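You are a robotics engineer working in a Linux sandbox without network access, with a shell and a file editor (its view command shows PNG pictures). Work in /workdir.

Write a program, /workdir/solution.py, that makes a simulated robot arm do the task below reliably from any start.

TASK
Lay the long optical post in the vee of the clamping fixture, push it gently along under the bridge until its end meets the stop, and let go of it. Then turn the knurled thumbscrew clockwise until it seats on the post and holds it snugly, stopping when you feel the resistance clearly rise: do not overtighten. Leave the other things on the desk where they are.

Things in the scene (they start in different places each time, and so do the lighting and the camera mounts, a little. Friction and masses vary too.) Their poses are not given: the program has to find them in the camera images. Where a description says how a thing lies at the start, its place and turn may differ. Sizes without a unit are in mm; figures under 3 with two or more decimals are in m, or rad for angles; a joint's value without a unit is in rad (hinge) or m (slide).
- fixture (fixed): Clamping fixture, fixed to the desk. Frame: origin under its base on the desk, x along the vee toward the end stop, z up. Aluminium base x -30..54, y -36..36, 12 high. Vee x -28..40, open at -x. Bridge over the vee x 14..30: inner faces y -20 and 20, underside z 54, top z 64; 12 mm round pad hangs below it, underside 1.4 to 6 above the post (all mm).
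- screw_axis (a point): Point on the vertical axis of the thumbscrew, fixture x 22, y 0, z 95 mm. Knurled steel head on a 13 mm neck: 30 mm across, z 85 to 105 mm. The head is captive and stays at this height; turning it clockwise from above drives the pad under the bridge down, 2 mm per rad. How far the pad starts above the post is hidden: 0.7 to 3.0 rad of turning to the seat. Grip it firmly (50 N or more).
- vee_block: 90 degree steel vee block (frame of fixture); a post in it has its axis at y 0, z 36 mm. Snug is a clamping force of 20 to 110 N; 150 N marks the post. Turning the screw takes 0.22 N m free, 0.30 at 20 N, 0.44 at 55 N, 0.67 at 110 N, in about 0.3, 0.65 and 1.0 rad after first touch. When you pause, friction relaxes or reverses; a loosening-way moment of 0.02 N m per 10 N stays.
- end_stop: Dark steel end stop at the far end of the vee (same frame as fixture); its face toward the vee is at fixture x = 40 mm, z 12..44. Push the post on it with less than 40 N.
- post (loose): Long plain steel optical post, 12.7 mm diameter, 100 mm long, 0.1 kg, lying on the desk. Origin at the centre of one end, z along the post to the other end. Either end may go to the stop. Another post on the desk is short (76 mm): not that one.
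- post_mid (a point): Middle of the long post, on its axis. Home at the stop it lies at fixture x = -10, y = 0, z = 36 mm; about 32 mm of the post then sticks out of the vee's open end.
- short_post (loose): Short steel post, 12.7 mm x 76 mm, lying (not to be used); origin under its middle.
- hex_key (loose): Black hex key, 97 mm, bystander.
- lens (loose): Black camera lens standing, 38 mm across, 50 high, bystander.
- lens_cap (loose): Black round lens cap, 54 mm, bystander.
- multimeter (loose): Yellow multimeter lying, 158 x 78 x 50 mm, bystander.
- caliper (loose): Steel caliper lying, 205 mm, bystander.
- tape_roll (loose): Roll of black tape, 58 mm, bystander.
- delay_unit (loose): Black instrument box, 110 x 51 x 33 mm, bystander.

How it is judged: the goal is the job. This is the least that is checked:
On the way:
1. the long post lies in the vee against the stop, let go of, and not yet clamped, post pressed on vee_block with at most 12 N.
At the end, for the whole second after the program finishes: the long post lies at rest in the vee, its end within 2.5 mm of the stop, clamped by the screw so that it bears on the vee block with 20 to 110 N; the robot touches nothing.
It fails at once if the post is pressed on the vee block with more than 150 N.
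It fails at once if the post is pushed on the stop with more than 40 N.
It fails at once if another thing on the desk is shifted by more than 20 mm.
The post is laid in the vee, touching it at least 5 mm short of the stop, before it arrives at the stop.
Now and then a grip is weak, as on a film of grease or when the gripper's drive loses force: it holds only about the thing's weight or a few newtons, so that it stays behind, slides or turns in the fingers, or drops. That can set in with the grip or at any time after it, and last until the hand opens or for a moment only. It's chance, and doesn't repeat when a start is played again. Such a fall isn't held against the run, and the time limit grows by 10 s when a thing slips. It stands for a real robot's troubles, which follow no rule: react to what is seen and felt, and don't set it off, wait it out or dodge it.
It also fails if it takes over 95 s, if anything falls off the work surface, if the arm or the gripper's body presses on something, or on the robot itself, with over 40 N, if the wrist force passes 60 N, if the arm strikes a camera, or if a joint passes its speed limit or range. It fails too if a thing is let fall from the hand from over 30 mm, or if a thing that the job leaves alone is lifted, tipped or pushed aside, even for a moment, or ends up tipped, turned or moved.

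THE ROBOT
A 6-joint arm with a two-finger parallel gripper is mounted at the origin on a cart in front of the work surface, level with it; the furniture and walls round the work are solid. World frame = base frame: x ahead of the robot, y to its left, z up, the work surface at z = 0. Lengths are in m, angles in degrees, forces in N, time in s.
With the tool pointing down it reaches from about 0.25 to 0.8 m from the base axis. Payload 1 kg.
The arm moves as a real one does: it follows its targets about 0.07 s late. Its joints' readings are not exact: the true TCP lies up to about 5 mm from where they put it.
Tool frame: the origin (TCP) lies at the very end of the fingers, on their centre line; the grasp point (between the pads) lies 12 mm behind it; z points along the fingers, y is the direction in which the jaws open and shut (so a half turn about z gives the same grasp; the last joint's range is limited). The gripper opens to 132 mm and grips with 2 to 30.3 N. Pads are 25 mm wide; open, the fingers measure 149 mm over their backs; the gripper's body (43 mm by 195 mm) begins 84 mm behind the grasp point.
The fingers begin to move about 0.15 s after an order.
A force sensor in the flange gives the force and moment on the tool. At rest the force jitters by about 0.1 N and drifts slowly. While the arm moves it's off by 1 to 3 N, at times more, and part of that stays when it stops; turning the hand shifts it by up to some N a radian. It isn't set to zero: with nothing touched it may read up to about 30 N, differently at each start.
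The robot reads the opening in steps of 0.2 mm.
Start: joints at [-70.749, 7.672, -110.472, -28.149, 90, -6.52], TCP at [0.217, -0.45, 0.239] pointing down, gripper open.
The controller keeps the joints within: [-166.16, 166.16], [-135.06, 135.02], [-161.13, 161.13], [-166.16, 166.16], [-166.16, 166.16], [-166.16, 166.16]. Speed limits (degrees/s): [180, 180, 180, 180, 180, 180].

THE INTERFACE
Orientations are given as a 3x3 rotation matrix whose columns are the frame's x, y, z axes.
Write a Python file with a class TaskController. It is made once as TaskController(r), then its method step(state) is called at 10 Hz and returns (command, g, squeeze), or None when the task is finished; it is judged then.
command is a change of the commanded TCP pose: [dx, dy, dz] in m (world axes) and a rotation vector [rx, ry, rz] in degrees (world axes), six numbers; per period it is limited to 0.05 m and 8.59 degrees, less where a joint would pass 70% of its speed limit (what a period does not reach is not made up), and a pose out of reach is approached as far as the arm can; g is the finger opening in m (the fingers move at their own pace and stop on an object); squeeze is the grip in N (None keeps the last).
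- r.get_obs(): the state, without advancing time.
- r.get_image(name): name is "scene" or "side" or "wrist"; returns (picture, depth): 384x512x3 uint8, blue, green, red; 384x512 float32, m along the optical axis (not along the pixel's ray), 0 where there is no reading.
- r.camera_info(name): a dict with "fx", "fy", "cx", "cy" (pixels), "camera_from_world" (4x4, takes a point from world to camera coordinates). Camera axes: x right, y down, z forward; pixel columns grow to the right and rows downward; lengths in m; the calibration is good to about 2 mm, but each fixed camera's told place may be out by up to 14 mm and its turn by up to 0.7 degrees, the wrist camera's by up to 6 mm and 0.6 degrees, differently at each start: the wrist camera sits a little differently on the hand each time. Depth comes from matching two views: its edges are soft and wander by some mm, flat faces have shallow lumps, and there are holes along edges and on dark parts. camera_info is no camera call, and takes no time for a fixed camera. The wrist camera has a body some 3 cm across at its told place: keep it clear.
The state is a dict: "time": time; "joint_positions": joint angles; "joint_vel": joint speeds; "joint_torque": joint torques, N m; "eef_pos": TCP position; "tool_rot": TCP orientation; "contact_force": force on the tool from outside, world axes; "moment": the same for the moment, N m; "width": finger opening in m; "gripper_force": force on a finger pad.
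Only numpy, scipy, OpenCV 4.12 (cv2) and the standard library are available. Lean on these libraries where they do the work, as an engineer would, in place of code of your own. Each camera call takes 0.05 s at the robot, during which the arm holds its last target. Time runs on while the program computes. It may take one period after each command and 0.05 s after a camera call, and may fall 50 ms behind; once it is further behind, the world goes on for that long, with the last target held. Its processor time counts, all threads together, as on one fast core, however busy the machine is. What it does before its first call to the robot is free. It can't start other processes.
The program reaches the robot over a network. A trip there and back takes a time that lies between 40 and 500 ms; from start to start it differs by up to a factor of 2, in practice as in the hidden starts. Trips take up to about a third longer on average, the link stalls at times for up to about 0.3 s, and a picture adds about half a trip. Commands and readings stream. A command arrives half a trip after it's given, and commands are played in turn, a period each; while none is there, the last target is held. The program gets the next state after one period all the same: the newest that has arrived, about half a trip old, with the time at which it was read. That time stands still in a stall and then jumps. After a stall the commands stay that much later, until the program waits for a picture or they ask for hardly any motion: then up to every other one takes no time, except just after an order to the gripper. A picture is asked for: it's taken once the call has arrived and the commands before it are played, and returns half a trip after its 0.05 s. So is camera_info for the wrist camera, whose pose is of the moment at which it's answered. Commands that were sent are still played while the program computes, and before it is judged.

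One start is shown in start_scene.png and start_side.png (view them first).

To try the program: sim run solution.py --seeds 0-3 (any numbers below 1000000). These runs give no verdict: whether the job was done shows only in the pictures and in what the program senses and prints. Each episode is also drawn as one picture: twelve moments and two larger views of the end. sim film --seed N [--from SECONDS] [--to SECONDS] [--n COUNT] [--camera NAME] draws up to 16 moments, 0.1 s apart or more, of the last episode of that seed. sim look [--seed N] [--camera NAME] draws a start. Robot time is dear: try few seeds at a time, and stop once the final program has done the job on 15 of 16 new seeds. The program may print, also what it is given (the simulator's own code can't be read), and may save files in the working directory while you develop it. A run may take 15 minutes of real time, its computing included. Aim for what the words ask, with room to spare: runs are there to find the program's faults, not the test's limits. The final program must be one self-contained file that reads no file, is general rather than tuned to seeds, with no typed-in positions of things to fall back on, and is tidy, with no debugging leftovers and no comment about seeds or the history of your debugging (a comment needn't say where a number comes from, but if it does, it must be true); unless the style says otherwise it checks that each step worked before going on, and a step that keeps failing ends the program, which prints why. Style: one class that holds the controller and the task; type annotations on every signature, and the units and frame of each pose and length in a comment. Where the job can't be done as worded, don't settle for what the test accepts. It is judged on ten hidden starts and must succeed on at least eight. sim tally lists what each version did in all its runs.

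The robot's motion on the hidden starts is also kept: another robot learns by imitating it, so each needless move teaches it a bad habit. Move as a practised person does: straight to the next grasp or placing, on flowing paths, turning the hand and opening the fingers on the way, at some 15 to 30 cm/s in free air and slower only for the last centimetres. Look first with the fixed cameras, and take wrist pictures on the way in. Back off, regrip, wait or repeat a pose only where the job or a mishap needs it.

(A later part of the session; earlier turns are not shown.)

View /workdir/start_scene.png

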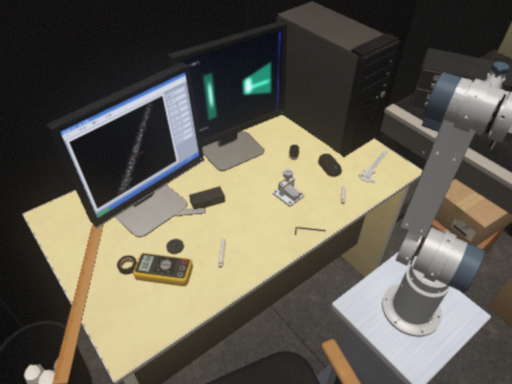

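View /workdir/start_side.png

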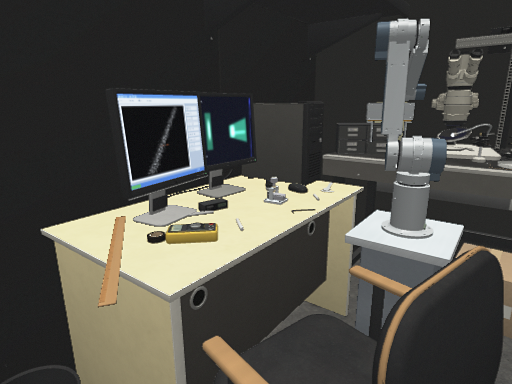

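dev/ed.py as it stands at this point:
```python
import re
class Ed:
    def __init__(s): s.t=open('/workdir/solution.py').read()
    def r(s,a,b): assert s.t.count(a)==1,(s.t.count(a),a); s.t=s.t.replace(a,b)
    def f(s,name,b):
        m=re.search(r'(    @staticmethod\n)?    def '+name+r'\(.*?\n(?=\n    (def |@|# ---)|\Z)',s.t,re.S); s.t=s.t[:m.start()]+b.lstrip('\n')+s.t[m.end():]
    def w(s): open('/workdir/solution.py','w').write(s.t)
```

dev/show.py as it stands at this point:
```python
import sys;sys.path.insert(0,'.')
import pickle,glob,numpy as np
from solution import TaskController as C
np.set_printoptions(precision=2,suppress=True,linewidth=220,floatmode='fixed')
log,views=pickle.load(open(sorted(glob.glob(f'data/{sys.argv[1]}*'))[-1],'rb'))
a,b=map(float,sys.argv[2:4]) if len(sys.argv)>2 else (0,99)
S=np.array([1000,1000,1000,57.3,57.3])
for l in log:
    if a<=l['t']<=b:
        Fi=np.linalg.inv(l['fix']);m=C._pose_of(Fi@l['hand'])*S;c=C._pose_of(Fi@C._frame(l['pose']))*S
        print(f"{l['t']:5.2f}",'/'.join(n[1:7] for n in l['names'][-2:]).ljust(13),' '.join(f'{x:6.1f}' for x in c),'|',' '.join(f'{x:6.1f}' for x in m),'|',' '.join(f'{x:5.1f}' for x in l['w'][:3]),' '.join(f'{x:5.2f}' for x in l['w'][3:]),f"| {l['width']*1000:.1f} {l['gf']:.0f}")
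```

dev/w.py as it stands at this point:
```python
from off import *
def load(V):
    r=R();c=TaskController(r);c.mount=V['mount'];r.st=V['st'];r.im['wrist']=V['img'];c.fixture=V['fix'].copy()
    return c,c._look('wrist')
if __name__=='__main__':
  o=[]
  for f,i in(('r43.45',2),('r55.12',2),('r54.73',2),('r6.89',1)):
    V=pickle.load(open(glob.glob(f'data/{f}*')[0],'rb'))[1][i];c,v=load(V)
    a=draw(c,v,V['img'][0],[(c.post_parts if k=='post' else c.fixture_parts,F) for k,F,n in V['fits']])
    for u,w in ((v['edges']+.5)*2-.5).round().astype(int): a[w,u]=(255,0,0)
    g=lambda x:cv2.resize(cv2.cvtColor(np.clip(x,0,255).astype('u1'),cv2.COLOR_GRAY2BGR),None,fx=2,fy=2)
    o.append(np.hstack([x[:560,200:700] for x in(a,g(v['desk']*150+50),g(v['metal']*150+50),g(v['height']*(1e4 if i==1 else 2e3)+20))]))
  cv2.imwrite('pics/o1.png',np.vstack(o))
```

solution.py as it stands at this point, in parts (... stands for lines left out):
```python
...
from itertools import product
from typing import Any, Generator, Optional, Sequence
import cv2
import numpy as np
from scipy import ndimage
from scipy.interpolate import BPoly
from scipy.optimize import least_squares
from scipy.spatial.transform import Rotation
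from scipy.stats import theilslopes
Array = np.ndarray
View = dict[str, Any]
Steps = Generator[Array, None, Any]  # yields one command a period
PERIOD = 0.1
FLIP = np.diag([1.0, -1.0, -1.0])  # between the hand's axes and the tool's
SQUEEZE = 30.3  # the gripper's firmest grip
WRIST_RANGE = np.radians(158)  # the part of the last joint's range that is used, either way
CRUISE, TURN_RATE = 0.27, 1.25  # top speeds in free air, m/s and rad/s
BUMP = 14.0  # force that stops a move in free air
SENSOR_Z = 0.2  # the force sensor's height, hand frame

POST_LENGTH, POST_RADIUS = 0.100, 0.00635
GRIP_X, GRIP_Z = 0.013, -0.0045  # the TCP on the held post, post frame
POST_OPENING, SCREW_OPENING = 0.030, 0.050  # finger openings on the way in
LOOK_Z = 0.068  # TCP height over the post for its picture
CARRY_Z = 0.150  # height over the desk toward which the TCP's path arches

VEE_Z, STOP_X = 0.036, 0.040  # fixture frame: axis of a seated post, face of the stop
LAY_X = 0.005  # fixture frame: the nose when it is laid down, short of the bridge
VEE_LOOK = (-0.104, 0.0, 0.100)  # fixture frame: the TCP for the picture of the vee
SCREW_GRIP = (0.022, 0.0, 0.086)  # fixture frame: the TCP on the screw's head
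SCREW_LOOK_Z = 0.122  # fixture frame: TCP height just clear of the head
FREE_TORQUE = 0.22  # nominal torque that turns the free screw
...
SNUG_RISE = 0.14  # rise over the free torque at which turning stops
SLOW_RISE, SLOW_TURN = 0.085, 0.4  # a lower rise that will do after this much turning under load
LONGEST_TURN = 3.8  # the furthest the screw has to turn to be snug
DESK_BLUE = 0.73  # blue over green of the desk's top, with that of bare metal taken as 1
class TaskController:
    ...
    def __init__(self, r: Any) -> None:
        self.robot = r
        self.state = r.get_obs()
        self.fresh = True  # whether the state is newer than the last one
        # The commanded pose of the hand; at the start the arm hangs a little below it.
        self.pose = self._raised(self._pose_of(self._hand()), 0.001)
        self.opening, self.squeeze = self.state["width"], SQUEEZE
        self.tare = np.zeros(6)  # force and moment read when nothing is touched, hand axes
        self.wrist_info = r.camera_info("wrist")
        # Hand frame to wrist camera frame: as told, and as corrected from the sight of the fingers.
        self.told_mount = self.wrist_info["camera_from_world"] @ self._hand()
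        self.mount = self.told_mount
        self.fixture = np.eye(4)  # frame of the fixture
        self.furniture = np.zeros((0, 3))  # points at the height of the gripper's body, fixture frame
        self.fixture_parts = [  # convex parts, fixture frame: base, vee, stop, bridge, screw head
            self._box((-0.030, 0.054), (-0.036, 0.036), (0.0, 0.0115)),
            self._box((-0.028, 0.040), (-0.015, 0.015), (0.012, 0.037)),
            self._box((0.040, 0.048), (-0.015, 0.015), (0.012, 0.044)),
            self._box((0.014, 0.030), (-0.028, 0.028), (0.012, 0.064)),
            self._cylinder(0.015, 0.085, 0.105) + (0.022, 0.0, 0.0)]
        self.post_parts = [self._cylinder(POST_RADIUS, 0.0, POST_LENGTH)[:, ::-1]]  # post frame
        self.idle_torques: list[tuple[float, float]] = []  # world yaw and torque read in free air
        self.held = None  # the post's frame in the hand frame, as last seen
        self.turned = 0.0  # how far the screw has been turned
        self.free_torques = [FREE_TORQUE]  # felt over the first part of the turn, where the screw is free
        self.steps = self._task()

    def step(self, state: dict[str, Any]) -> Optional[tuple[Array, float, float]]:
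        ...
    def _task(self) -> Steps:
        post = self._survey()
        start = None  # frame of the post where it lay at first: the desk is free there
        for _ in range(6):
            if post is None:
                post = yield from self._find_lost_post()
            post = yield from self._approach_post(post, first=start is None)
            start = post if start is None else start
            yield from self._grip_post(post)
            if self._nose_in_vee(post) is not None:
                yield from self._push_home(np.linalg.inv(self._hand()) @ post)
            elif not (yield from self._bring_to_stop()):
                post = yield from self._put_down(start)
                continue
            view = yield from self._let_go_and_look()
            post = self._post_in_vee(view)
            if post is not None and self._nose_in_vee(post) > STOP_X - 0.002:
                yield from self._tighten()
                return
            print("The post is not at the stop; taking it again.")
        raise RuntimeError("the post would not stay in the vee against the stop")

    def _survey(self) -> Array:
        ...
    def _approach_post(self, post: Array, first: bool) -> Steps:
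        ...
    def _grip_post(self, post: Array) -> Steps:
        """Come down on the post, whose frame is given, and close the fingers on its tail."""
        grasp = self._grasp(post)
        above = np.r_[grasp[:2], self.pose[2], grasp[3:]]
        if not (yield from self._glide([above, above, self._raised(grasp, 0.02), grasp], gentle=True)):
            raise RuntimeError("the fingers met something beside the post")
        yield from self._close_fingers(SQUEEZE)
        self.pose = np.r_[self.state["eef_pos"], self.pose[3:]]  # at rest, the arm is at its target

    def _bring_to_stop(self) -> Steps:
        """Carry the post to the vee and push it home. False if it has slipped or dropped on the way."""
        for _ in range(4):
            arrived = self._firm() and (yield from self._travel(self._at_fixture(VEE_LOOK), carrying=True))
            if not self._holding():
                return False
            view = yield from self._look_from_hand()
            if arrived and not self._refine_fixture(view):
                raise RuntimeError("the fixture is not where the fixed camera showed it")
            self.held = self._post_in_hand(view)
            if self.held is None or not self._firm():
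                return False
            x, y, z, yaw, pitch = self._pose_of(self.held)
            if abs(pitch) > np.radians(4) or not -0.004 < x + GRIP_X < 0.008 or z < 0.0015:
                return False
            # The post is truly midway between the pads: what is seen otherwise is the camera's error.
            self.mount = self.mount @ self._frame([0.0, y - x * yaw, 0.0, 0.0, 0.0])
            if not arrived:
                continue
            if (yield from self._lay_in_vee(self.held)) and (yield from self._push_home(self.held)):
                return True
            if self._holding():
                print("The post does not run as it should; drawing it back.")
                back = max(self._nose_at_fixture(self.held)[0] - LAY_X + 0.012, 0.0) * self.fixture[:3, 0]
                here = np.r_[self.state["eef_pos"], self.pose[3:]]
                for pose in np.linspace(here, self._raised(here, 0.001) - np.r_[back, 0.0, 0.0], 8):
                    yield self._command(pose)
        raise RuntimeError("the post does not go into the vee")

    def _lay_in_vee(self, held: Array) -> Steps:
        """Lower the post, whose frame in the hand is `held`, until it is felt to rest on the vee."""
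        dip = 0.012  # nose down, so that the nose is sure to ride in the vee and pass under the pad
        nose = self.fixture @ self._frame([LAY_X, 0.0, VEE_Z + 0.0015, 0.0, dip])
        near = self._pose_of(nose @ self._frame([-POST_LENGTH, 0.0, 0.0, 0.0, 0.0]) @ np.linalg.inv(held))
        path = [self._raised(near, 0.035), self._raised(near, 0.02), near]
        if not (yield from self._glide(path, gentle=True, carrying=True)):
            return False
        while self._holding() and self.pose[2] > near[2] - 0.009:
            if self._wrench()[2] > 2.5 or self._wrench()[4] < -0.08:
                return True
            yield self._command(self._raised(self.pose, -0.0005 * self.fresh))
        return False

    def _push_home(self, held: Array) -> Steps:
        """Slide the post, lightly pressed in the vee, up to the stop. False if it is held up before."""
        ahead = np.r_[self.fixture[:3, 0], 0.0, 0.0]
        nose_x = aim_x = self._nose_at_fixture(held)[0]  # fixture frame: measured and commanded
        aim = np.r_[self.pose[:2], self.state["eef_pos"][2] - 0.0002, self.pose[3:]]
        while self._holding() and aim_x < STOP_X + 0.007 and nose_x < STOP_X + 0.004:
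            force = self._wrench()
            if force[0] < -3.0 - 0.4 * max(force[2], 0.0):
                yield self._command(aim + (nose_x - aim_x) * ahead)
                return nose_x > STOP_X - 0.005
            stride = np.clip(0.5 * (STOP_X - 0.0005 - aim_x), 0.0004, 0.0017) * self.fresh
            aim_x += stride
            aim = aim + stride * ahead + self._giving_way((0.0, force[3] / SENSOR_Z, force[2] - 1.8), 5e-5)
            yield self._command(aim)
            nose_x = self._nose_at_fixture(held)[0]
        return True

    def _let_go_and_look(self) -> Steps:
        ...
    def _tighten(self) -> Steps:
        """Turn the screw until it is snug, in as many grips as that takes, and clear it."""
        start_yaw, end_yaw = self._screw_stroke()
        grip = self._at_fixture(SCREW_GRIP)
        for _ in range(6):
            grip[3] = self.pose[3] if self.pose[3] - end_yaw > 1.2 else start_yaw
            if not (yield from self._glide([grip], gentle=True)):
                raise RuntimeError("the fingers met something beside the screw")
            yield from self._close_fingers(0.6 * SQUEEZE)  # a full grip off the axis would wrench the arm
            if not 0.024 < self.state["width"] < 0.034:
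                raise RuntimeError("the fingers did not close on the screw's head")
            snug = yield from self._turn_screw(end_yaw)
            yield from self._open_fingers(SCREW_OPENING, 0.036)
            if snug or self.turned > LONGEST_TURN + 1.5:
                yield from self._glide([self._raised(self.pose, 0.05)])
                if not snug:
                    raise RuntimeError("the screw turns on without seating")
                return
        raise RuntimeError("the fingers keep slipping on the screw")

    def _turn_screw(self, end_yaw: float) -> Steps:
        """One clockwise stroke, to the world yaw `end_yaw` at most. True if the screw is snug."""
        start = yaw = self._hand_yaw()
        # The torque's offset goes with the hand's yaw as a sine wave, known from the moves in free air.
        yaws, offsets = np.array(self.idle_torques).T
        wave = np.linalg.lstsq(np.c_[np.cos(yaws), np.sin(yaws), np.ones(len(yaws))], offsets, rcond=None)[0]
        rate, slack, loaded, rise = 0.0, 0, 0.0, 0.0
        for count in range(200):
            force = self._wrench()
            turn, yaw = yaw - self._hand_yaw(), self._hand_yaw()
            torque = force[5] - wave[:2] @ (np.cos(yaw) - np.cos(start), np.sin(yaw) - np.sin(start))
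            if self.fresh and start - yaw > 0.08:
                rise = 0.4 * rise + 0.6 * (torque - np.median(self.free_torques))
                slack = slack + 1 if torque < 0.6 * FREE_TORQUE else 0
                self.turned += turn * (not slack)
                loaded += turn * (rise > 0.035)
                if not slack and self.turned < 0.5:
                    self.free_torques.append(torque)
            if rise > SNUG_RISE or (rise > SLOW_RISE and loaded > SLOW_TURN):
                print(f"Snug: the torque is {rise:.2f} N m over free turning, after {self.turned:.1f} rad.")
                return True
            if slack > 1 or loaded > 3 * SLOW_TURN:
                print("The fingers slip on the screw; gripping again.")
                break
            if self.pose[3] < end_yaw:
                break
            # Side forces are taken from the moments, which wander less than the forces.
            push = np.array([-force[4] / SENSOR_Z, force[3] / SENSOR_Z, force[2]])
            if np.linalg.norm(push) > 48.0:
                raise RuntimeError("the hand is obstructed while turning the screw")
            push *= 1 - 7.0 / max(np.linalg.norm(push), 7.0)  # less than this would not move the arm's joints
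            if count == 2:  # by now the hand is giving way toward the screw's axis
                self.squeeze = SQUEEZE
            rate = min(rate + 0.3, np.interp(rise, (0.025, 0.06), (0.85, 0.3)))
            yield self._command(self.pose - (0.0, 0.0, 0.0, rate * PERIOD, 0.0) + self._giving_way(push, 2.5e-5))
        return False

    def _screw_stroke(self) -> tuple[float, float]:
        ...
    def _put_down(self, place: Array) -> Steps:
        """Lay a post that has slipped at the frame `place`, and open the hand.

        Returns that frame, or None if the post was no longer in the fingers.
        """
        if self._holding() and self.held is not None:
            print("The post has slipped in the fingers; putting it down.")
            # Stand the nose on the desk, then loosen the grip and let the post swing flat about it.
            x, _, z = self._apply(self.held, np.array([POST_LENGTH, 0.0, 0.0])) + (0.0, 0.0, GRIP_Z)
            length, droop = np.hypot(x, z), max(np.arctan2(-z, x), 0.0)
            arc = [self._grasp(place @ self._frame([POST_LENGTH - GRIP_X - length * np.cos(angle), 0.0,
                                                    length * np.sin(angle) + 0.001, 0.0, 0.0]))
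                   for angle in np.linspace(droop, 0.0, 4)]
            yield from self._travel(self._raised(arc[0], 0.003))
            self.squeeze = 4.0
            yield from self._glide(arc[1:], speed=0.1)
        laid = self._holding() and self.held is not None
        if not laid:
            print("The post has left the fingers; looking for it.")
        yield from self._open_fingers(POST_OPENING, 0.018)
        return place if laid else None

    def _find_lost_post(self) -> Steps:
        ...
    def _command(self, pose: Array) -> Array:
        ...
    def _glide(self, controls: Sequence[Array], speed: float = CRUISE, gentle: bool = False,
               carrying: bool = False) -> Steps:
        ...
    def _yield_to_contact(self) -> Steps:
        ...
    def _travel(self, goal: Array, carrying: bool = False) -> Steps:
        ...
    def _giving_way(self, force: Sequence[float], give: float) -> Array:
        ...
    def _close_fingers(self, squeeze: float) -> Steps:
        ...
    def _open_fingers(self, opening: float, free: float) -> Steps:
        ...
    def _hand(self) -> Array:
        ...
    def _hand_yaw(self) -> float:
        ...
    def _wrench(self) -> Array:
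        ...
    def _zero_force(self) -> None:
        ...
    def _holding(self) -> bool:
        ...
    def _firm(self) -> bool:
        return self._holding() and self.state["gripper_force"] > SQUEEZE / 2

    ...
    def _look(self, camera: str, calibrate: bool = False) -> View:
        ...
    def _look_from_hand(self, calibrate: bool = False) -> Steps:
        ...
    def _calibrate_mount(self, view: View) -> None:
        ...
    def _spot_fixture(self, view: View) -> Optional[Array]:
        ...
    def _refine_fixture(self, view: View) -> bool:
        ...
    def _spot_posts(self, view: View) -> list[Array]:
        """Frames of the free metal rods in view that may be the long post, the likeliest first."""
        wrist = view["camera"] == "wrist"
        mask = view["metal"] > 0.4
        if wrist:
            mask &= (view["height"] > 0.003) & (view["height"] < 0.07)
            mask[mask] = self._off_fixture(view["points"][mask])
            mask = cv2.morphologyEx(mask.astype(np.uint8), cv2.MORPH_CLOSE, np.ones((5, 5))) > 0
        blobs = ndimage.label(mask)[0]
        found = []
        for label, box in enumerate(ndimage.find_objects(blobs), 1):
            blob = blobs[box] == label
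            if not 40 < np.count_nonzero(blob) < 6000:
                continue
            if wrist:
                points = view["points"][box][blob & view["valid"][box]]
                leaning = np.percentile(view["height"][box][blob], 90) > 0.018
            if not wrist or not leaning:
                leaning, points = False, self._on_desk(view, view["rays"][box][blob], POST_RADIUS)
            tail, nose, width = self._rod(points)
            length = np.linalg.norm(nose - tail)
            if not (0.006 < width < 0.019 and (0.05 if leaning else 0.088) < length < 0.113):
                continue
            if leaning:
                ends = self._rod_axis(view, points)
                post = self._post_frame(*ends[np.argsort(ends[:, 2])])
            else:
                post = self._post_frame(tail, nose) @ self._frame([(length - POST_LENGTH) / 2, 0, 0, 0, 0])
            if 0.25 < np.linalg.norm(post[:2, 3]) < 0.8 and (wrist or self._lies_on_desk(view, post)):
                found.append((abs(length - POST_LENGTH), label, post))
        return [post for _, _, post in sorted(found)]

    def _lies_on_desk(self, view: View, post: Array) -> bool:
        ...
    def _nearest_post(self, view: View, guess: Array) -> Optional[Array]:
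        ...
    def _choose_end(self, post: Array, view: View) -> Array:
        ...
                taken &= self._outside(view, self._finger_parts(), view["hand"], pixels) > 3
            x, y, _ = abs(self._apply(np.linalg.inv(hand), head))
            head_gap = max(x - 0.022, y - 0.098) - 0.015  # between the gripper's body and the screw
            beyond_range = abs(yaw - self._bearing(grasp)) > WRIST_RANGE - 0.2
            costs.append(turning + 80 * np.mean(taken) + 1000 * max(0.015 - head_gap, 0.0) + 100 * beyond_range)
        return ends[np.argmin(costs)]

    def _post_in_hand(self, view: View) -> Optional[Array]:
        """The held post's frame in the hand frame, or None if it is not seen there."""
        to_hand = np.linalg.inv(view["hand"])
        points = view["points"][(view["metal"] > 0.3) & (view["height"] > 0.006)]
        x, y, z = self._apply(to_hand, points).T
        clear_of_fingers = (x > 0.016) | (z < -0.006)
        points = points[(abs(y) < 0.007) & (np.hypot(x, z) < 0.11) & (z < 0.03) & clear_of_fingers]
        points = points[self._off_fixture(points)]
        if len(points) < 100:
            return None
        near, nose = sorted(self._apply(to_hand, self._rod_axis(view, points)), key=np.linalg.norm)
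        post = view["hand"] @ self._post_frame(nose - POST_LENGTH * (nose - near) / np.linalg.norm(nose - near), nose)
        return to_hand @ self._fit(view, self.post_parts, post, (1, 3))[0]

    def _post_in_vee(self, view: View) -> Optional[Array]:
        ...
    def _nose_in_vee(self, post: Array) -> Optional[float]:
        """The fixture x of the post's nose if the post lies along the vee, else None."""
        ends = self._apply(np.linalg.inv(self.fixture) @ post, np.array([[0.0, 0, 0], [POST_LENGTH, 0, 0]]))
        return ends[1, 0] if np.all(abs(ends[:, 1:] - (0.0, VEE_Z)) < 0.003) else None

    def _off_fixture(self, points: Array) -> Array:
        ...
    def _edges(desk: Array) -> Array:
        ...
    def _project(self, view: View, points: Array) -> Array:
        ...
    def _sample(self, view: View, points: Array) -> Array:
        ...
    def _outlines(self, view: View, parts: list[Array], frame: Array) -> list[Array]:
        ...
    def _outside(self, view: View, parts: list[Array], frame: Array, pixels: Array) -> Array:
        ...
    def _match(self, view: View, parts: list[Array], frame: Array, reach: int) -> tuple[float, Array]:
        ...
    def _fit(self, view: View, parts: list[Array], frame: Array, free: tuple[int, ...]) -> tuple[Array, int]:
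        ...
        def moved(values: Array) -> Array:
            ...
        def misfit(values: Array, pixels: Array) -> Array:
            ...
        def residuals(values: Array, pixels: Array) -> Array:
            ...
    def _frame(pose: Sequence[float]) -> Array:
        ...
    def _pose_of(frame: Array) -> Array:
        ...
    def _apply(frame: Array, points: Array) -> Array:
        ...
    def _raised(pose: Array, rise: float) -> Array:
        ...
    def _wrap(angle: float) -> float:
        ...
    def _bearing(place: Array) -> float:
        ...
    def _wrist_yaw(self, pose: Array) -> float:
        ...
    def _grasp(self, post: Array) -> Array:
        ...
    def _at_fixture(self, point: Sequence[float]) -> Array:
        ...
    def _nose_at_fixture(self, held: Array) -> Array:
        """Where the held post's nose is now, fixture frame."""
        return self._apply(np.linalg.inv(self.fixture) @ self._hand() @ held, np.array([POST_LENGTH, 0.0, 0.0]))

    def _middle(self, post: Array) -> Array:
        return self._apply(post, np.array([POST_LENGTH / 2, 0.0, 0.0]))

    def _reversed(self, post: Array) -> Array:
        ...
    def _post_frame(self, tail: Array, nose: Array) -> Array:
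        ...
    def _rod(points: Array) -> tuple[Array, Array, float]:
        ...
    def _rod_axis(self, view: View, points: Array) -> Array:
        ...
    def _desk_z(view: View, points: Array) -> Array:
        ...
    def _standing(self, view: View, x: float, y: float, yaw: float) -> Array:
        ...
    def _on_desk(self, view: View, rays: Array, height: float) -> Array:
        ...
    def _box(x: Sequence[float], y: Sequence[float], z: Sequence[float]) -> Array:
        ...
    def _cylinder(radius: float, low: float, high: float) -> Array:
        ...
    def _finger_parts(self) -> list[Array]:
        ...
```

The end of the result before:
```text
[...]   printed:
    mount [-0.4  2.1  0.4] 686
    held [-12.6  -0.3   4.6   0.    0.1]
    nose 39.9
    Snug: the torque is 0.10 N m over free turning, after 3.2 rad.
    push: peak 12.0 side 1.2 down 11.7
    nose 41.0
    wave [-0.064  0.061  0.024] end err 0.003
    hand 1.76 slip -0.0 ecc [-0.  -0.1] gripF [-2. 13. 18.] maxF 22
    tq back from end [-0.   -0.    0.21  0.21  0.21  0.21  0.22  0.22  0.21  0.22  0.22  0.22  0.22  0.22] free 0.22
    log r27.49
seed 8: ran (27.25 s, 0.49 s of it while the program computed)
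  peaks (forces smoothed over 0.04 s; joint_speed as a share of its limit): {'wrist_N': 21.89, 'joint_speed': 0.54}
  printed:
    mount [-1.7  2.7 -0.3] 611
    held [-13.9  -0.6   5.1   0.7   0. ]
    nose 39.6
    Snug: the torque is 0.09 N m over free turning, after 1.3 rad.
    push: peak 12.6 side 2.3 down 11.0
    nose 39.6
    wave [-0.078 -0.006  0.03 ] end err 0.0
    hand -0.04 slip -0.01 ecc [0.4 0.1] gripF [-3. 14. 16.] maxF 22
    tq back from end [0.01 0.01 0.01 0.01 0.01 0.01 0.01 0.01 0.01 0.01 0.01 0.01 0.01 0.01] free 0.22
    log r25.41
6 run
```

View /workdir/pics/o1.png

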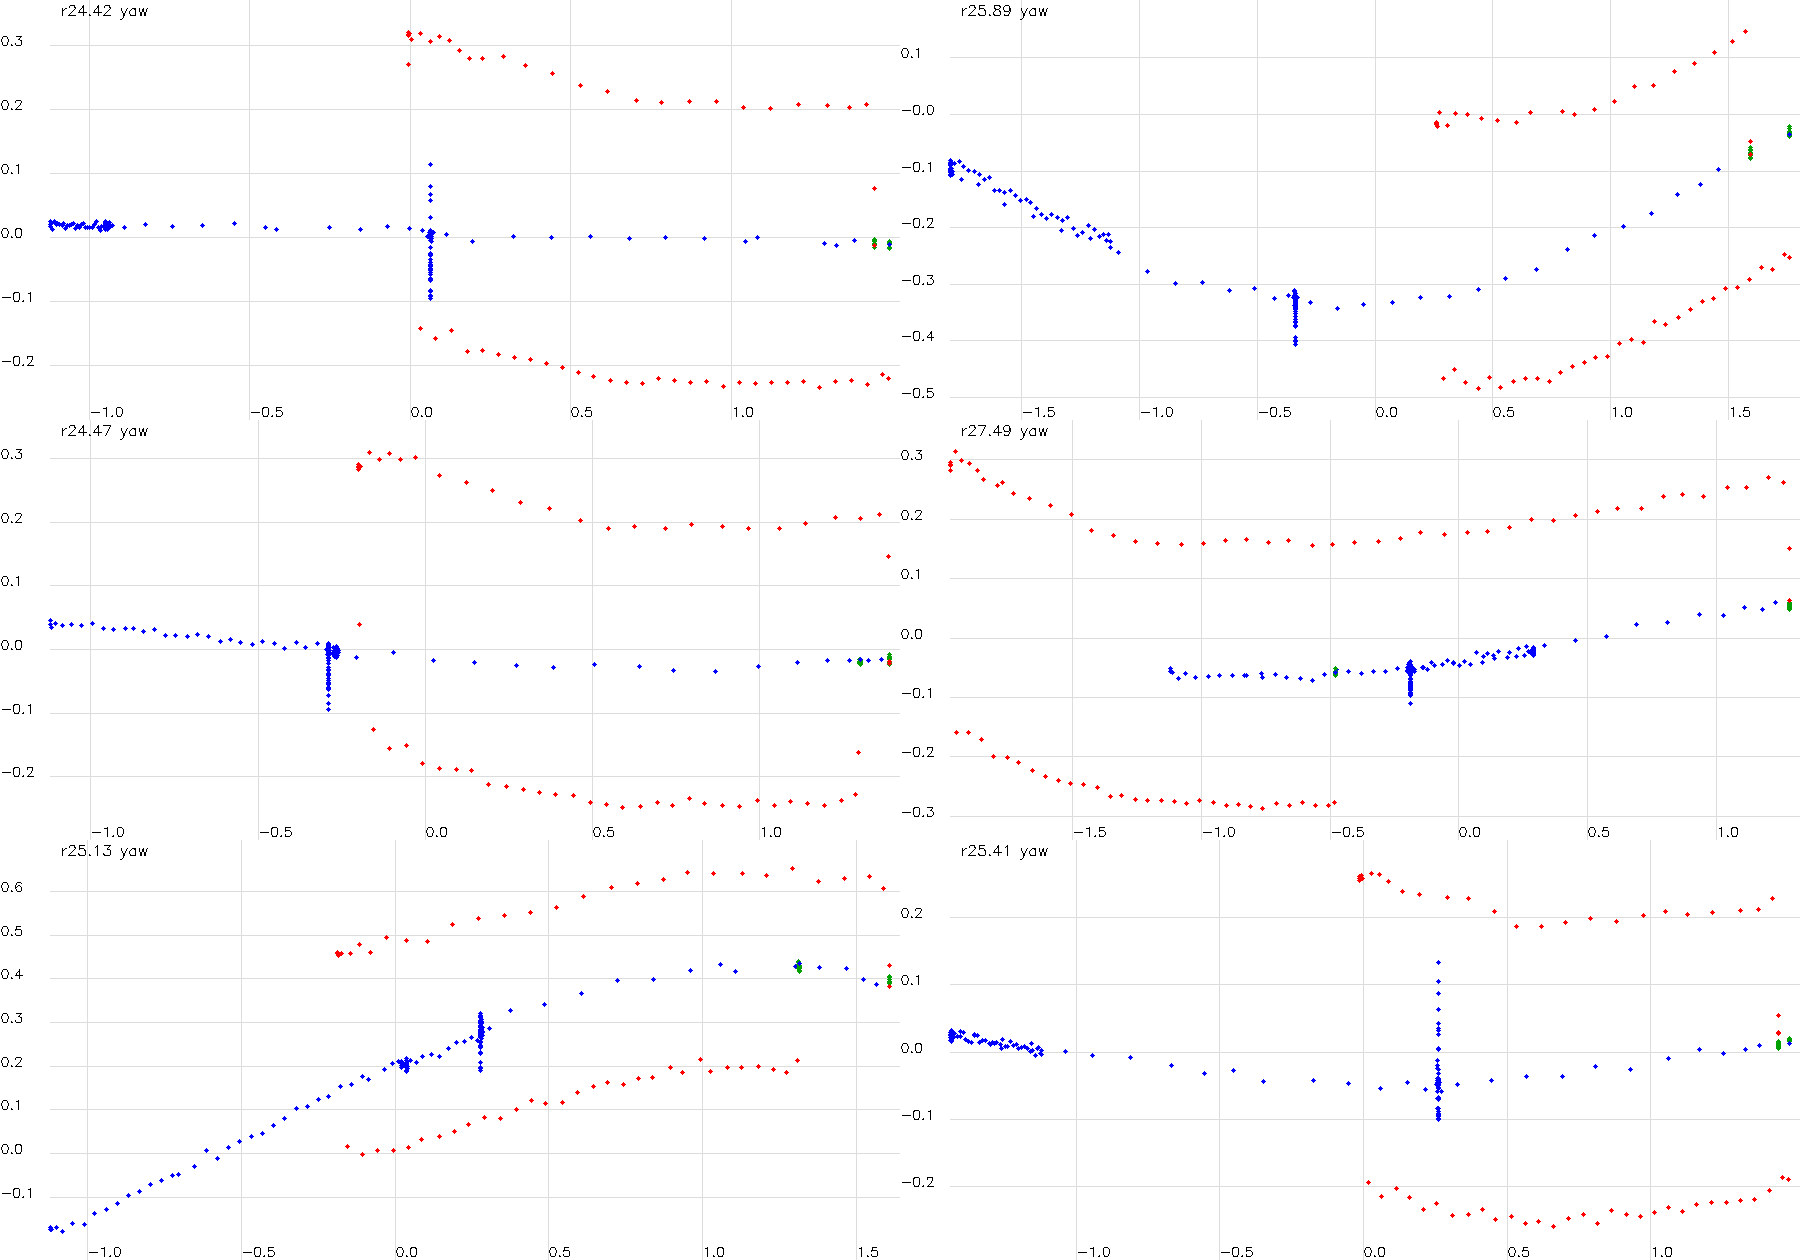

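```bash
cd /workdir; cat > dev/p7.py <<'E'
from ed import Ed
e=Ed()
e.r("SLOW_RISE, SLOW_TURN = 0.085, 0.4","SLOW_RISE, SLOW_TURN = 0.10, 0.4")
e.r("SCREW_LOOK_Z = 0.122  # fixture frame: TCP height just clear of the head","SCREW_LOOK = (-0.015, 0.0, 0.124)  # fixture frame: the TCP for the picture of the screw and the post's tail")
e.r("self._at_fixture((*SCREW_GRIP[:2], SCREW_LOOK_Z))","self._at_fixture(SCREW_LOOK)")
e.r("Release the post, move over the screw,","Release the post, move toward the screw,")
e.r('''            if not (yield from self._glide([grip], gentle=True)):''','''            above = np.r_[grip[:2], self.pose[2], grip[3:]]
            if not (yield from self._glide([above, above, grip], gentle=True)):''')
e.w()
E
python3 dev/p7.py; cat > dev/inj.py <<'E'

_B3=TaskController
class TaskController(_B3):
    n=0;on=False;done=False
    def step(s,st):
        if s.on and GREASE and st['gripper_force']>0.5: st=dict(st,gripper_force=30.)
        return super().step(st)
    def hook(s,out,names):
        if out is None: return out
        if not s.done and all(w in names for w in WHERE):
            s.n+=1
            if s.n>=AFTER: s.on=s.done=True;s.t0=s.state['time'];print('INJECT',WHERE,AFTER,KIND,GREASE,round(s.t0,1))
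        if s.on and out[1]>0: s.on=False
        if s.on: return (out[0],.02,30) if KIND=='drop' and s.state['time']<s.t0+.3 else out if KIND=='drop' else (out[0],out[1],2.)
        return out
E
cat > dev/inj.sh <<'E'
cd /workdir; (cat solution.py dev/tail.py dev/inj.py; echo "WHERE,AFTER,KIND,GREASE=$2") > dev/run_$1.py; sim run dev/run_$1.py --seeds $1 | grep -v -e ' fix ' -e mount -e wave -e 'tq back' -e '1 run' -e printed
E
bash dev/inj.sh 9 "['_bring_to_stop','_travel'],10,'drop',False"; bash dev/inj.sh 10 "['_bring_to_stop','_travel'],6,'weak',True"; bash dev/inj.sh 11 "['_push_home'],2,'drop',False"; bash dev/inj.sh 12 "['_turn_screw'],12,'weak',True"; bash dev/inj.sh 13 "['_lay_in_vee'],3,'weak',True"
```

```text
seed 9: ran (27.09 s, 0.41 s of it while the program computed)
  peaks (forces smoothed over 0.04 s; joint_speed as a share of its limit): {'wrist_N': 19.8, 'joint_speed': 0.38}
    3.4 post [ 561.4   -7.8   12.1 -112.8   -0. ] 376
    INJECT ['_bring_to_stop', '_travel'] 10 drop False 6.2
    The post has left the fingers; looking for it.
    nose None
    8.1 post [498.8  44.6  11.6 -66.5  -0.2] 366
    12.3 post [404.7 103.1 112.2  11.3   0. ] 288
    held [-13.9  -0.3   4.5   0.1   0.3]
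    19.5 post [461.8 117.   40.9  11.4  -0.3] 109
    nose 40.0
    Snug: the torque is 0.11 N m over free turning, after 1.9 rad.
    push: peak 10.7 side 2.7 down 10.0
    nose None
    hand 1.95 slip -0.21 ecc [ 1.3 -0. ] gripF [-3. 10. 14.] maxF 21
    log r25.28
seed 9 drawn, picture: /workdir/pics/film_52_9.png
seed 10: ran (32.82 s, 0.42 s of it while the program computed)
  peaks (forces smoothed over 0.04 s; joint_speed as a share of its limit): {'wrist_N': 11.34, 'joint_speed': 0.52}
    4.5 post [ 547.1  325.4   13.6 -100.7    0.5] 362
    INJECT ['_bring_to_stop', '_travel'] 6 weak True 7.0
    held None
    The post has left the fingers; looking for it.
    nose None
    13.3 post [426.5 -45.6  11.9 136.7  -6. ] 343
    18.1 post [417.5 -26.3 109.3 -14.3   0.2] 286
    held [-14.9  -0.1   3.9  -0.3   0.3]
    25.4 post [476.5 -38.1  42.4 -14.2   0.2] 105
    nose 40.5
    Snug: the torque is 0.10 N m over free turning, after 1.7 rad.
    push: peak 7.8 side 2.7 down 8.5
    nose None
    hand 1.84 slip -0.26 ecc [0.6 0. ] gripF [-0.  1.  1.] maxF 11
    log r30.92
seed 10 drawn, picture: /workdir/pics/film_53_10.png
seed 11: ran (35.45 s, 0.53 s of it while the program computed)
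  peaks (forces smoothed over 0.04 s; joint_speed as a share of its limit): {'wrist_N': 25.95, 'joint_speed': 0.49}
    4.6 post [527.2 370.1  13.4 -63.8   0.6] 371
    9.0 post [515.1  -5.7 113.3  17.9   0. ] 288
    held [-13.9  -0.8   4.5   0.5   0.3]
    INJECT ['_push_home'] 2 drop False 11.2
    nose None
    The post is not at the stop; taking it again.
    nose None
    15.9 post [489.2 -15.6  11.9  19.4  -0.1] 359
    19.0 post [516.4  -5.3 109.9  17.9   0.2] 290
    held [-13.1  -0.1   4.8   0.2   0.4]
    26.0 post [572.   11.9  41.7  17.7  -0.6] 125
    nose 40.1
    Snug: the torque is 0.11 N m over free turning, after 3.3 rad.
    push: peak 9.0 side 2.1 down 8.7
    34.1 post [569.6  11.7  42.8  17.6  -0. ] 126
    nose 40.2
    hand 3.42 slip 0.0 ecc [ 1.1 -0. ] gripF [-4. 17. 19.] maxF 26
    log r33.69
seed 11 drawn, picture: /workdir/pics/film_54_11.png
seed 12: ran (24.64 s, 0.43 s of it while the program computed)
  peaks (forces smoothed over 0.04 s; joint_speed as a share of its limit): {'wrist_N': 17.16, 'joint_speed': 0.38}
    4.4 post [436.5 309.8  10.1  45.6  -0.2] 379
    8.7 post [509.9  52.5 110.9 -13.3   0.3] 308
    held [-13.2   0.1   4.9  -0.3   0.4]
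    16.2 post [568.5  36.6  39.8 -12.7   0.2] 113
    nose 39.9
    INJECT ['_turn_screw'] 12 weak True 19.1
    The fingers slip on the screw; gripping again.
    Snug: the torque is 0.11 N m over free turning, after 1.2 rad.
    push: peak 9.5 side 2.2 down 8.7
    23.2 post [568.3  38.1  40.3 -12.6  -0. ] 98
    nose 40.0
    hand 1.68 slip 0.01 ecc [-0.7 -0.7] gripF [-1.  4.  5.] maxF 20
    log r22.87
seed 12 drawn, picture: /workdir/pics/film_55_12.png
seed 13: ran (31.02 s, 0.41 s of it while the program computed)
  peaks (forces smoothed over 0.04 s; joint_speed as a share of its limit): {'wrist_N': 24.55, 'joint_speed': 0.38}
    4.4 post [501.6 334.6  13.5  -5.3  -0.2] 377
    8.8 post [502.5  -5.  112.   -9.9   0.2] 297
    held [-14.5  -0.6   4.    0.4   0.4]
    INJECT ['_lay_in_vee'] 3 weak True 9.0
    The post has left the fingers; looking for it.
    nose None
    12.0 post [433.4  21.8  11.3  -1.5  -0.4] 367
    15.6 post [506.1  -4.2 112.4  -9.2   0.2] 290
    held [-13.4  -0.    5.1  -0.1   0.4]
    23.3 post [563.6 -12.2  42.1  -9.2  -0.5] 108
    nose 40.4
    Snug: the torque is 0.11 N m over free turning, after 1.9 rad.
    push: peak 11.4 side 2.8 down 10.3
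    nose None
    hand 2.06 slip -0.25 ecc [ 0.8 -0.1] gripF [-2. 16. 19.] maxF 24
    log r29.23
seed 13 drawn, picture: /workdir/pics/film_56_13.png
```

```bash
cd /workdir; sim film --seed 10 --from 6.8 --to 16 --n 16 --camera wrist; python3 dev/show.py r30.92 6.8 12 | cut -c1-19,54- | awk 'NR%2'
```

```text
picture: /workdir/pics/part_0_10.png
 6.83 travel/glide 1 |  -78.7  356.3    1.8  -86.2   -0.1 |  -0.1  -0.1  -0.2  0.00  0.01  0.00 | 11.7 30
 7.04 travel/glide 1 |  -79.0  356.2   12.8  -86.2   -0.2 |  -0.4   0.4  -1.1  0.03  0.00  0.01 | 11.7 30
 7.23 travel/glide 1 |  -77.1  356.3   50.6  -85.6    0.0 |   0.7   0.5  -0.5  0.01  0.04  0.00 | 11.7 30
 7.43 travel/glide 1 |  -77.2  340.0  100.1  -81.0    0.2 |   0.5   0.4  -0.4  0.00 -0.11 -0.01 | 12.1 30
 7.63 travel/glide 2 |  -80.1  296.2  128.6  -70.5    0.1 |   0.5   2.1   0.9 -0.04  0.03 -0.03 | 11.9 30
 7.83 travel/glide 2 |  -85.0  243.4  138.6  -58.2    0.1 |   2.3   2.3   0.1 -0.09 -0.12 -0.03 | 11.4 30
 8.03 travel/glide 2 |  -88.3  190.9  144.3  -45.5    0.1 |   1.9   2.4  -0.8 -0.04  0.02 -0.02 | 11.4 30
 8.23 travel/glide 3 |  -92.1  138.2  146.2  -32.7    0.1 |   1.1   2.5   0.5 -0.07  0.11  0.00 | 11.2 30
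 8.44 travel/glide 3 |  -95.6   82.9  145.1  -19.5   -0.0 |   3.6   2.4   0.5 -0.04 -0.01  0.03 | 11.4 30
 8.63 travel/glide 3 |  -99.0   36.3  139.5   -8.5   -0.0 |   2.3   1.3   0.6 -0.05  0.14  0.06 | 11.7 30
 8.83 bring_/look_f3 |  -99.7    5.9  128.1   -1.5   -0.6 |   3.1   1.0  -0.7 -0.07  0.03  0.06 | 11.4 30
 9.44 put_do/open_f1 | -105.5    1.3  100.5   -0.6   -0.2 |   4.5   0.8   0.2  0.03 -0.08  0.07 | 9.0 30
 9.64 put_do/open_f1 | -106.1    1.2   99.6   -0.6   -0.1 |   3.7   1.3   0.5  0.03  0.06  0.07 | 12.6 0
 9.84 find_l/look_f1 | -106.4    1.2   99.3   -0.6   -0.1 |  -0.1   0.1   0.1  0.00 -0.00  0.00 | 29.8 0
10.21 travel/glide 2 | -106.5    1.1   99.2   -0.6   -0.0 |   0.0   0.2   0.1 -0.00  0.00 -0.00 | 30.0 0
10.41 travel/glide 3 | -106.6    1.1   99.1    3.2    0.0 |   1.1   0.2  -0.0 -0.00  0.01  0.01 | 30.0 0
10.61 travel/glide 4 | -106.8    1.1   99.0   12.8    0.1 |   1.7  -0.5   0.2  0.00  0.04  0.05 | 30.0 0
10.80 travel/glide 5 | -106.9    0.7   98.9   25.9    0.3 |   2.3  -0.8   0.7  0.01  0.06  0.09 | 30.0 0
11.01 travel/glide 5 | -106.8   -1.1   98.7   40.5    0.4 |   3.2  -1.2  -0.6  0.04  0.05  0.11 | 30.0 0
11.12 travel/glide 6 | -106.7   -2.2   98.7   48.7    0.5 |   2.9  -2.0   0.2  0.04  0.05  0.11 | 30.0 0
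11.41 travel/glide 6 | -106.5   -3.7   98.6   57.3    0.5 |   2.1  -1.8  -0.2  0.05  0.04  0.10 | 30.0 0
11.61 travel/glide 5 | -106.2   -5.6   98.7   67.8    0.5 |   2.2  -3.0   0.2  0.05  0.03  0.12 | 30.0 0
11.80 travel/glide 5 | -105.9   -7.3   98.7   81.2    0.5 |   1.7  -3.3  -0.3  0.07  0.02  0.11 | 30.0 0
```

View /workdir/pics/part_0_10.png

```bash
cd /workdir; cat > dev/w6.py <<'E'
from w import *
Vs=pickle.load(open(glob.glob('data/r30.92*')[0],'rb'))[1]
o=[]
for V in Vs[2:5]:
    c,v=load(V);a=draw(c,v,V['img'][0],[(c.post_parts,F) for k,F,n in V['fits'] if k=='post'],1)
    h=cv2.applyColorMap(np.clip(v['height']*2500,0,255).astype('u1'),2);o.append(np.vstack([a,h]))
cv2.imwrite('pics/o1.png',np.hstack(o))
E
python3 dev/w6.py
```

View /workdir/pics/o1.png

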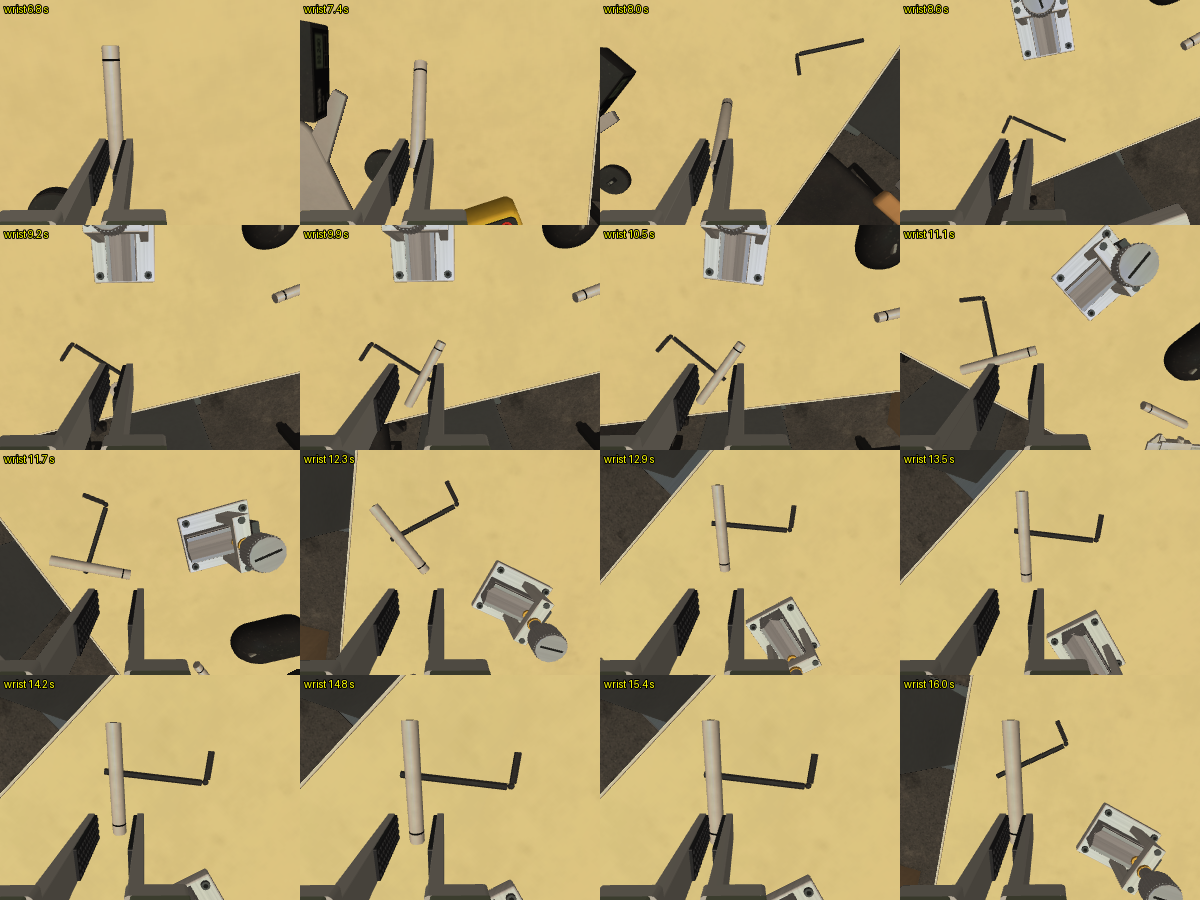

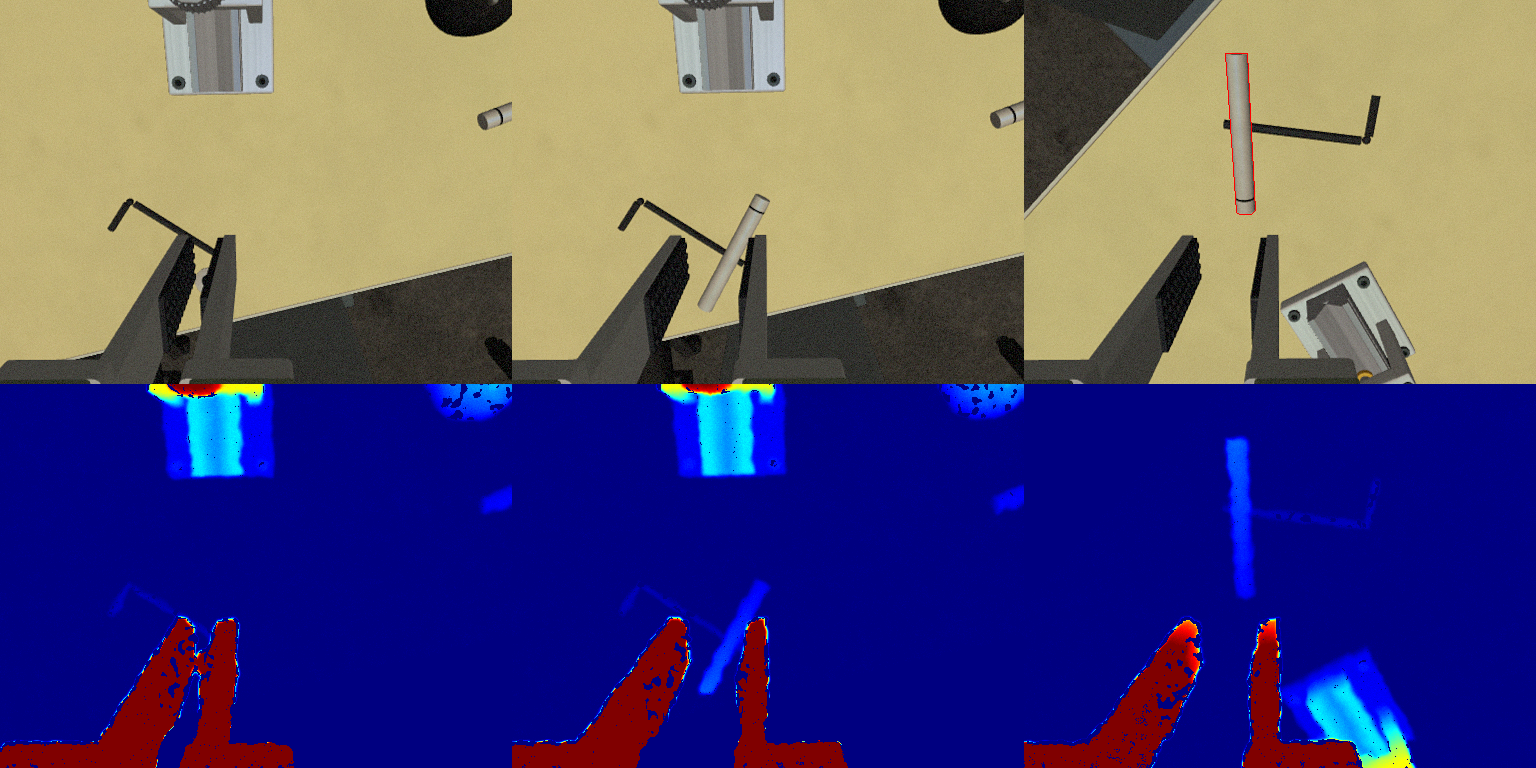

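```bash
cd /workdir; cat > dev/p8.py <<'E'
from ed import Ed
e=Ed()
e.r('''            if self.held is None or not self._firm():
                return False
''','''            self.grip_width = self.state["width"]
''')
e.r("if abs(pitch) > np.radians(4) or not -0.004 < x + GRIP_X < 0.008 or z < 0.0015:","if not (self._firm() and abs(pitch) < np.radians(4) and -0.004 < x + GRIP_X < 0.008 and z > 0.0015):")
e.r("        if self._holding() and self.held is not None:\n            print","        if self._holding():\n            print")
e.r("laid = self._holding() and self.held is not None","laid = self._holding()")
e.r("self.held = None  # the post's frame in the hand frame, as last seen","self.held = np.eye(4)  # the post's frame in the hand frame, as last seen\n        self.grip_width = 0.0  # the finger opening on it then")
e.r('''        self.pose = np.r_[self.state["eef_pos"], self.pose[3:]]  # at rest, the arm is at its target
''','''        self.pose = np.r_[self.state["eef_pos"], self.pose[3:]]  # at rest, the arm is at its target
        self.held, self.grip_width = np.linalg.inv(self._hand()) @ post, self.state["width"]
''')
e.r("self._push_home(np.linalg.inv(self._hand()) @ post)","self._push_home()")
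e.r("(yield from self._lay_in_vee(self.held)) and (yield from self._push_home(self.held))","(yield from self._lay_in_vee()) and (yield from self._push_home())")
e.r("self._nose_at_fixture(self.held)[0]","self._nose_x()")
e.r('''    def _lay_in_vee(self, held: Array) -> Steps:
        """Lower the post, whose frame in the hand is `held`, until it is felt to rest on the vee."""''','''    def _lay_in_vee(self) -> Steps:
        """Lower the held post until it is felt to rest on the vee. False if it is not."""''')
e.r("np.linalg.inv(held))\n        path","np.linalg.inv(self.held))\n        path")
e.r("def _push_home(self, held: Array)","def _push_home(self)")
e.t=e.t.replace("self._nose_at_fixture(held)[0]","self._nose_x()")
e.f('_nose_at_fixture','''
    def _nose_x(self) -> float:
        """The fixture x of the held post's nose."""
        return self._apply(np.linalg.inv(self.fixture) @ self._hand() @ self.held, NOSE)[0]
''')
e.t=e.t.replace("np.array([POST_LENGTH, 0.0, 0.0])","NOSE").replace("np.array([POST_LENGTH / 2, 0.0, 0.0])","NOSE / 2").replace("np.array([[0.0, 0, 0], [POST_LENGTH, 0, 0]])","np.array([0 * NOSE, NOSE])")
e.r("GRIP_X, GRIP_Z =","NOSE = np.array([POST_LENGTH, 0.0, 0.0])  # post frame\nGRIP_X, GRIP_Z =")
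e.r('''        return self._holding() and self.state["gripper_force"] > SQUEEZE / 2
''','''        """Whether the post is held with force, and the opening shows no sign of it shifting."""
        return (self._holding() and self.state["gripper_force"] > SQUEEZE / 2
                and abs(self.state["width"] - self.grip_width) < 0.00035)
''')
e.r('''    def _post_in_hand(self, view: View) -> Optional[Array]:
        """The held post's frame in the hand frame, or None if it is not seen there."""''','''    def _post_in_hand(self, view: View) -> Array:
        """The held post's frame in the hand frame."""''')
e.r('''        if len(points) < 100:
            return None
''','''        if len(points) < 100:  # the fingers hide it only when it hangs down from them
            return self._frame([0.0, 0.0, GRIP_X - GRIP_Z, 0.0, np.pi / 2])
''')
e.r('''                rise = 0.4 * rise + 0.6 * (torque - np.median(self.free_torques))
                slack = slack + 1 if torque < 0.6 * FREE_TORQUE else 0
                self.turned += turn * (not slack)
                loaded += turn * (rise > 0.035)
''','''                rise = 0.4 * rise + 0.6 * (torque - max(np.median(self.free_torques), 0.9 * FREE_TORQUE))
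                slack = slack + 1 if torque < 0.75 * FREE_TORQUE else 0
                self.turned += turn * (not slack)
                self.loaded += turn * (rise > 0.035)
''')
e.r("rate, slack, loaded, rise = 0.0, 0, 0.0, 0.0","rate, rise, slack = 0.0, 0.0, 0")
e.r("and loaded > SLOW_TURN","and self.loaded > SLOW_TURN");e.r("if slack > 1 or loaded > 3 * SLOW_TURN:","if slack > 1:")
e.r("self.turned = 0.0  # how far the screw has been turned","self.turned, self.loaded = 0.0, 0.0  # how far the screw has been turned: in all, and under load")
e.r("LONGEST_TURN + 1.5","2 * LONGEST_TURN")
e.r('''                leaning = np.percentile(view["height"][box][blob], 90) > 0.018
''','''                top = np.percentile(view["height"][box][blob], 90)
                if top < 0.008:
                    continue
                leaning = top > 0.018
''')
e.w()
E
python3 dev/p8.py; sed -i "s/if s.on and out\[1\]>0: s.on=False/if s.on and (out[1]>0 or KIND=='blip' and s.state['time']>s.t0+.22): s.on=False/" dev/inj.py; sed -i 's/|$/| /; s/grep -v /grep -v -e " post " -e "hand " /' dev/inj.sh
bash dev/inj.sh 10 "['_bring_to_stop','_travel'],6,'weak',True"; bash dev/inj.sh 14 "['_push_home'],8,'drop',False"; bash dev/inj.sh 15 "['_push_home'],15,'drop',False"; bash dev/inj.sh 16 "['_bring_to_stop','_travel'],8,'blip',False"; bash dev/inj.sh 17 "['_push_home'],3,'weak',True";  bash dev/inj.sh 18 "['_bring_to_stop','_travel'],1,'weak',True"
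```

```text
seed 10: ran (32.52 s, 0.48 s of it while the program computed)
  peaks (forces smoothed over 0.04 s; joint_speed as a share of its limit): {'wrist_N': 12.87, 'joint_speed': 0.43}
    INJECT ['_bring_to_stop', '_travel'] 6 weak True 6.9
    held [-13.    0.    4.1  -2.3  20.3]
    nose None
    held [-14.2  -0.1   4.3  -0.2   0.2]
    nose 40.4
    Snug: the torque is 0.10 N m over free turning, after 1.7 rad.
    push: peak 9.9 side 2.1 down 10.2
    nose None
    log r30.61
seed 10 drawn, picture: /workdir/pics/film_57_10.png
seed 14: ran (36.25 s, 0.58 s of it while the program computed)
  peaks (forces smoothed over 0.04 s; joint_speed as a share of its limit): {'wrist_N': 25.43, 'joint_speed': 0.39}
    held [-14.1  -0.    4.8  -0.1   0.4]
    INJECT ['_push_home'] 8 drop False 10.8
    nose 21.0
    nose 27.0
    nose 39.9
    Snug: the torque is 0.10 N m over free turning, after 2.2 rad.
    push: peak 8.9 side 6.6 down 10.9
    nose 39.8
    log r34.33
seed 14 drawn, picture: /workdir/pics/film_58_14.png
seed 15: ran (33.06 s, 0.57 s of it while the program computed)
  peaks (forces smoothed over 0.04 s; joint_speed as a share of its limit): {'wrist_N': 10.36, 'joint_speed': 0.38}
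    nose None
    held [-13.1  -0.1   4.8  -0.4   0.6]
    INJECT ['_push_home'] 15 drop False 14.6
    nose 30.4
    nose 40.0
    Snug: the torque is 0.12 N m over free turning, after 2.2 rad.
    push: peak 2.0 side 2.4 down 4.5
    nose 39.9
    log r31.32
seed 15 drawn, picture: /workdir/pics/film_59_15.png
seed 16: ran (33.01 s, 0.5 s of it while the program computed)
  peaks (forces smoothed over 0.04 s; joint_speed as a share of its limit): {'wrist_N': 30.05, 'joint_speed': 0.38}
    INJECT ['_bring_to_stop', '_travel'] 8 blip False 6.8
    held [ 0.   0.  17.5  0.  90. ]
    held [-13.2  -0.4   4.8   0.1   0.1]
    nose 39.8
    Snug: the torque is 0.11 N m over free turning, after 3.1 rad.
    push: peak 8.4 side 0.9 down 8.3
    nose 39.9
    log r31.24
seed 16 drawn, picture: /workdir/pics/film_60_16.png
seed 17: ran (25.29 s, 0.65 s of it while the program computed)
  peaks (forces smoothed over 0.04 s; joint_speed as a share of its limit): {'wrist_N': 23.34, 'joint_speed': 0.39}
    held [-14.   -0.6   4.6   0.2   0.5]
    INJECT ['_push_home'] 3 weak True 9.8
    nose 40.6
    Snug: the torque is 0.10 N m over free turning, after 3.8 rad.
    push: peak 4.8 side 2.0 down 3.8
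    nose 40.7
    log r23.54
seed 17 drawn, picture: /workdir/pics/film_61_17.png
seed 18: ran (32.96 s, 0.38 s of it while the program computed)
  peaks (forces smoothed over 0.04 s; joint_speed as a share of its limit): {'wrist_N': 17.79, 'joint_speed': 0.38}
    INJECT ['_bring_to_stop', '_travel'] 1 weak True 6.4
    held [-12.8  -0.1   5.5  -0.1   5.6]
    nose None
    held [-13.5  -0.2   4.8   0.    0.3]
    nose 39.7
    Snug: the torque is 0.10 N m over free turning, after 2.9 rad.
    push: peak 8.4 side 1.3 down 7.8
    nose 39.7
    log r31.27
seed 18 drawn, picture: /workdir/pics/film_62_18.png
```

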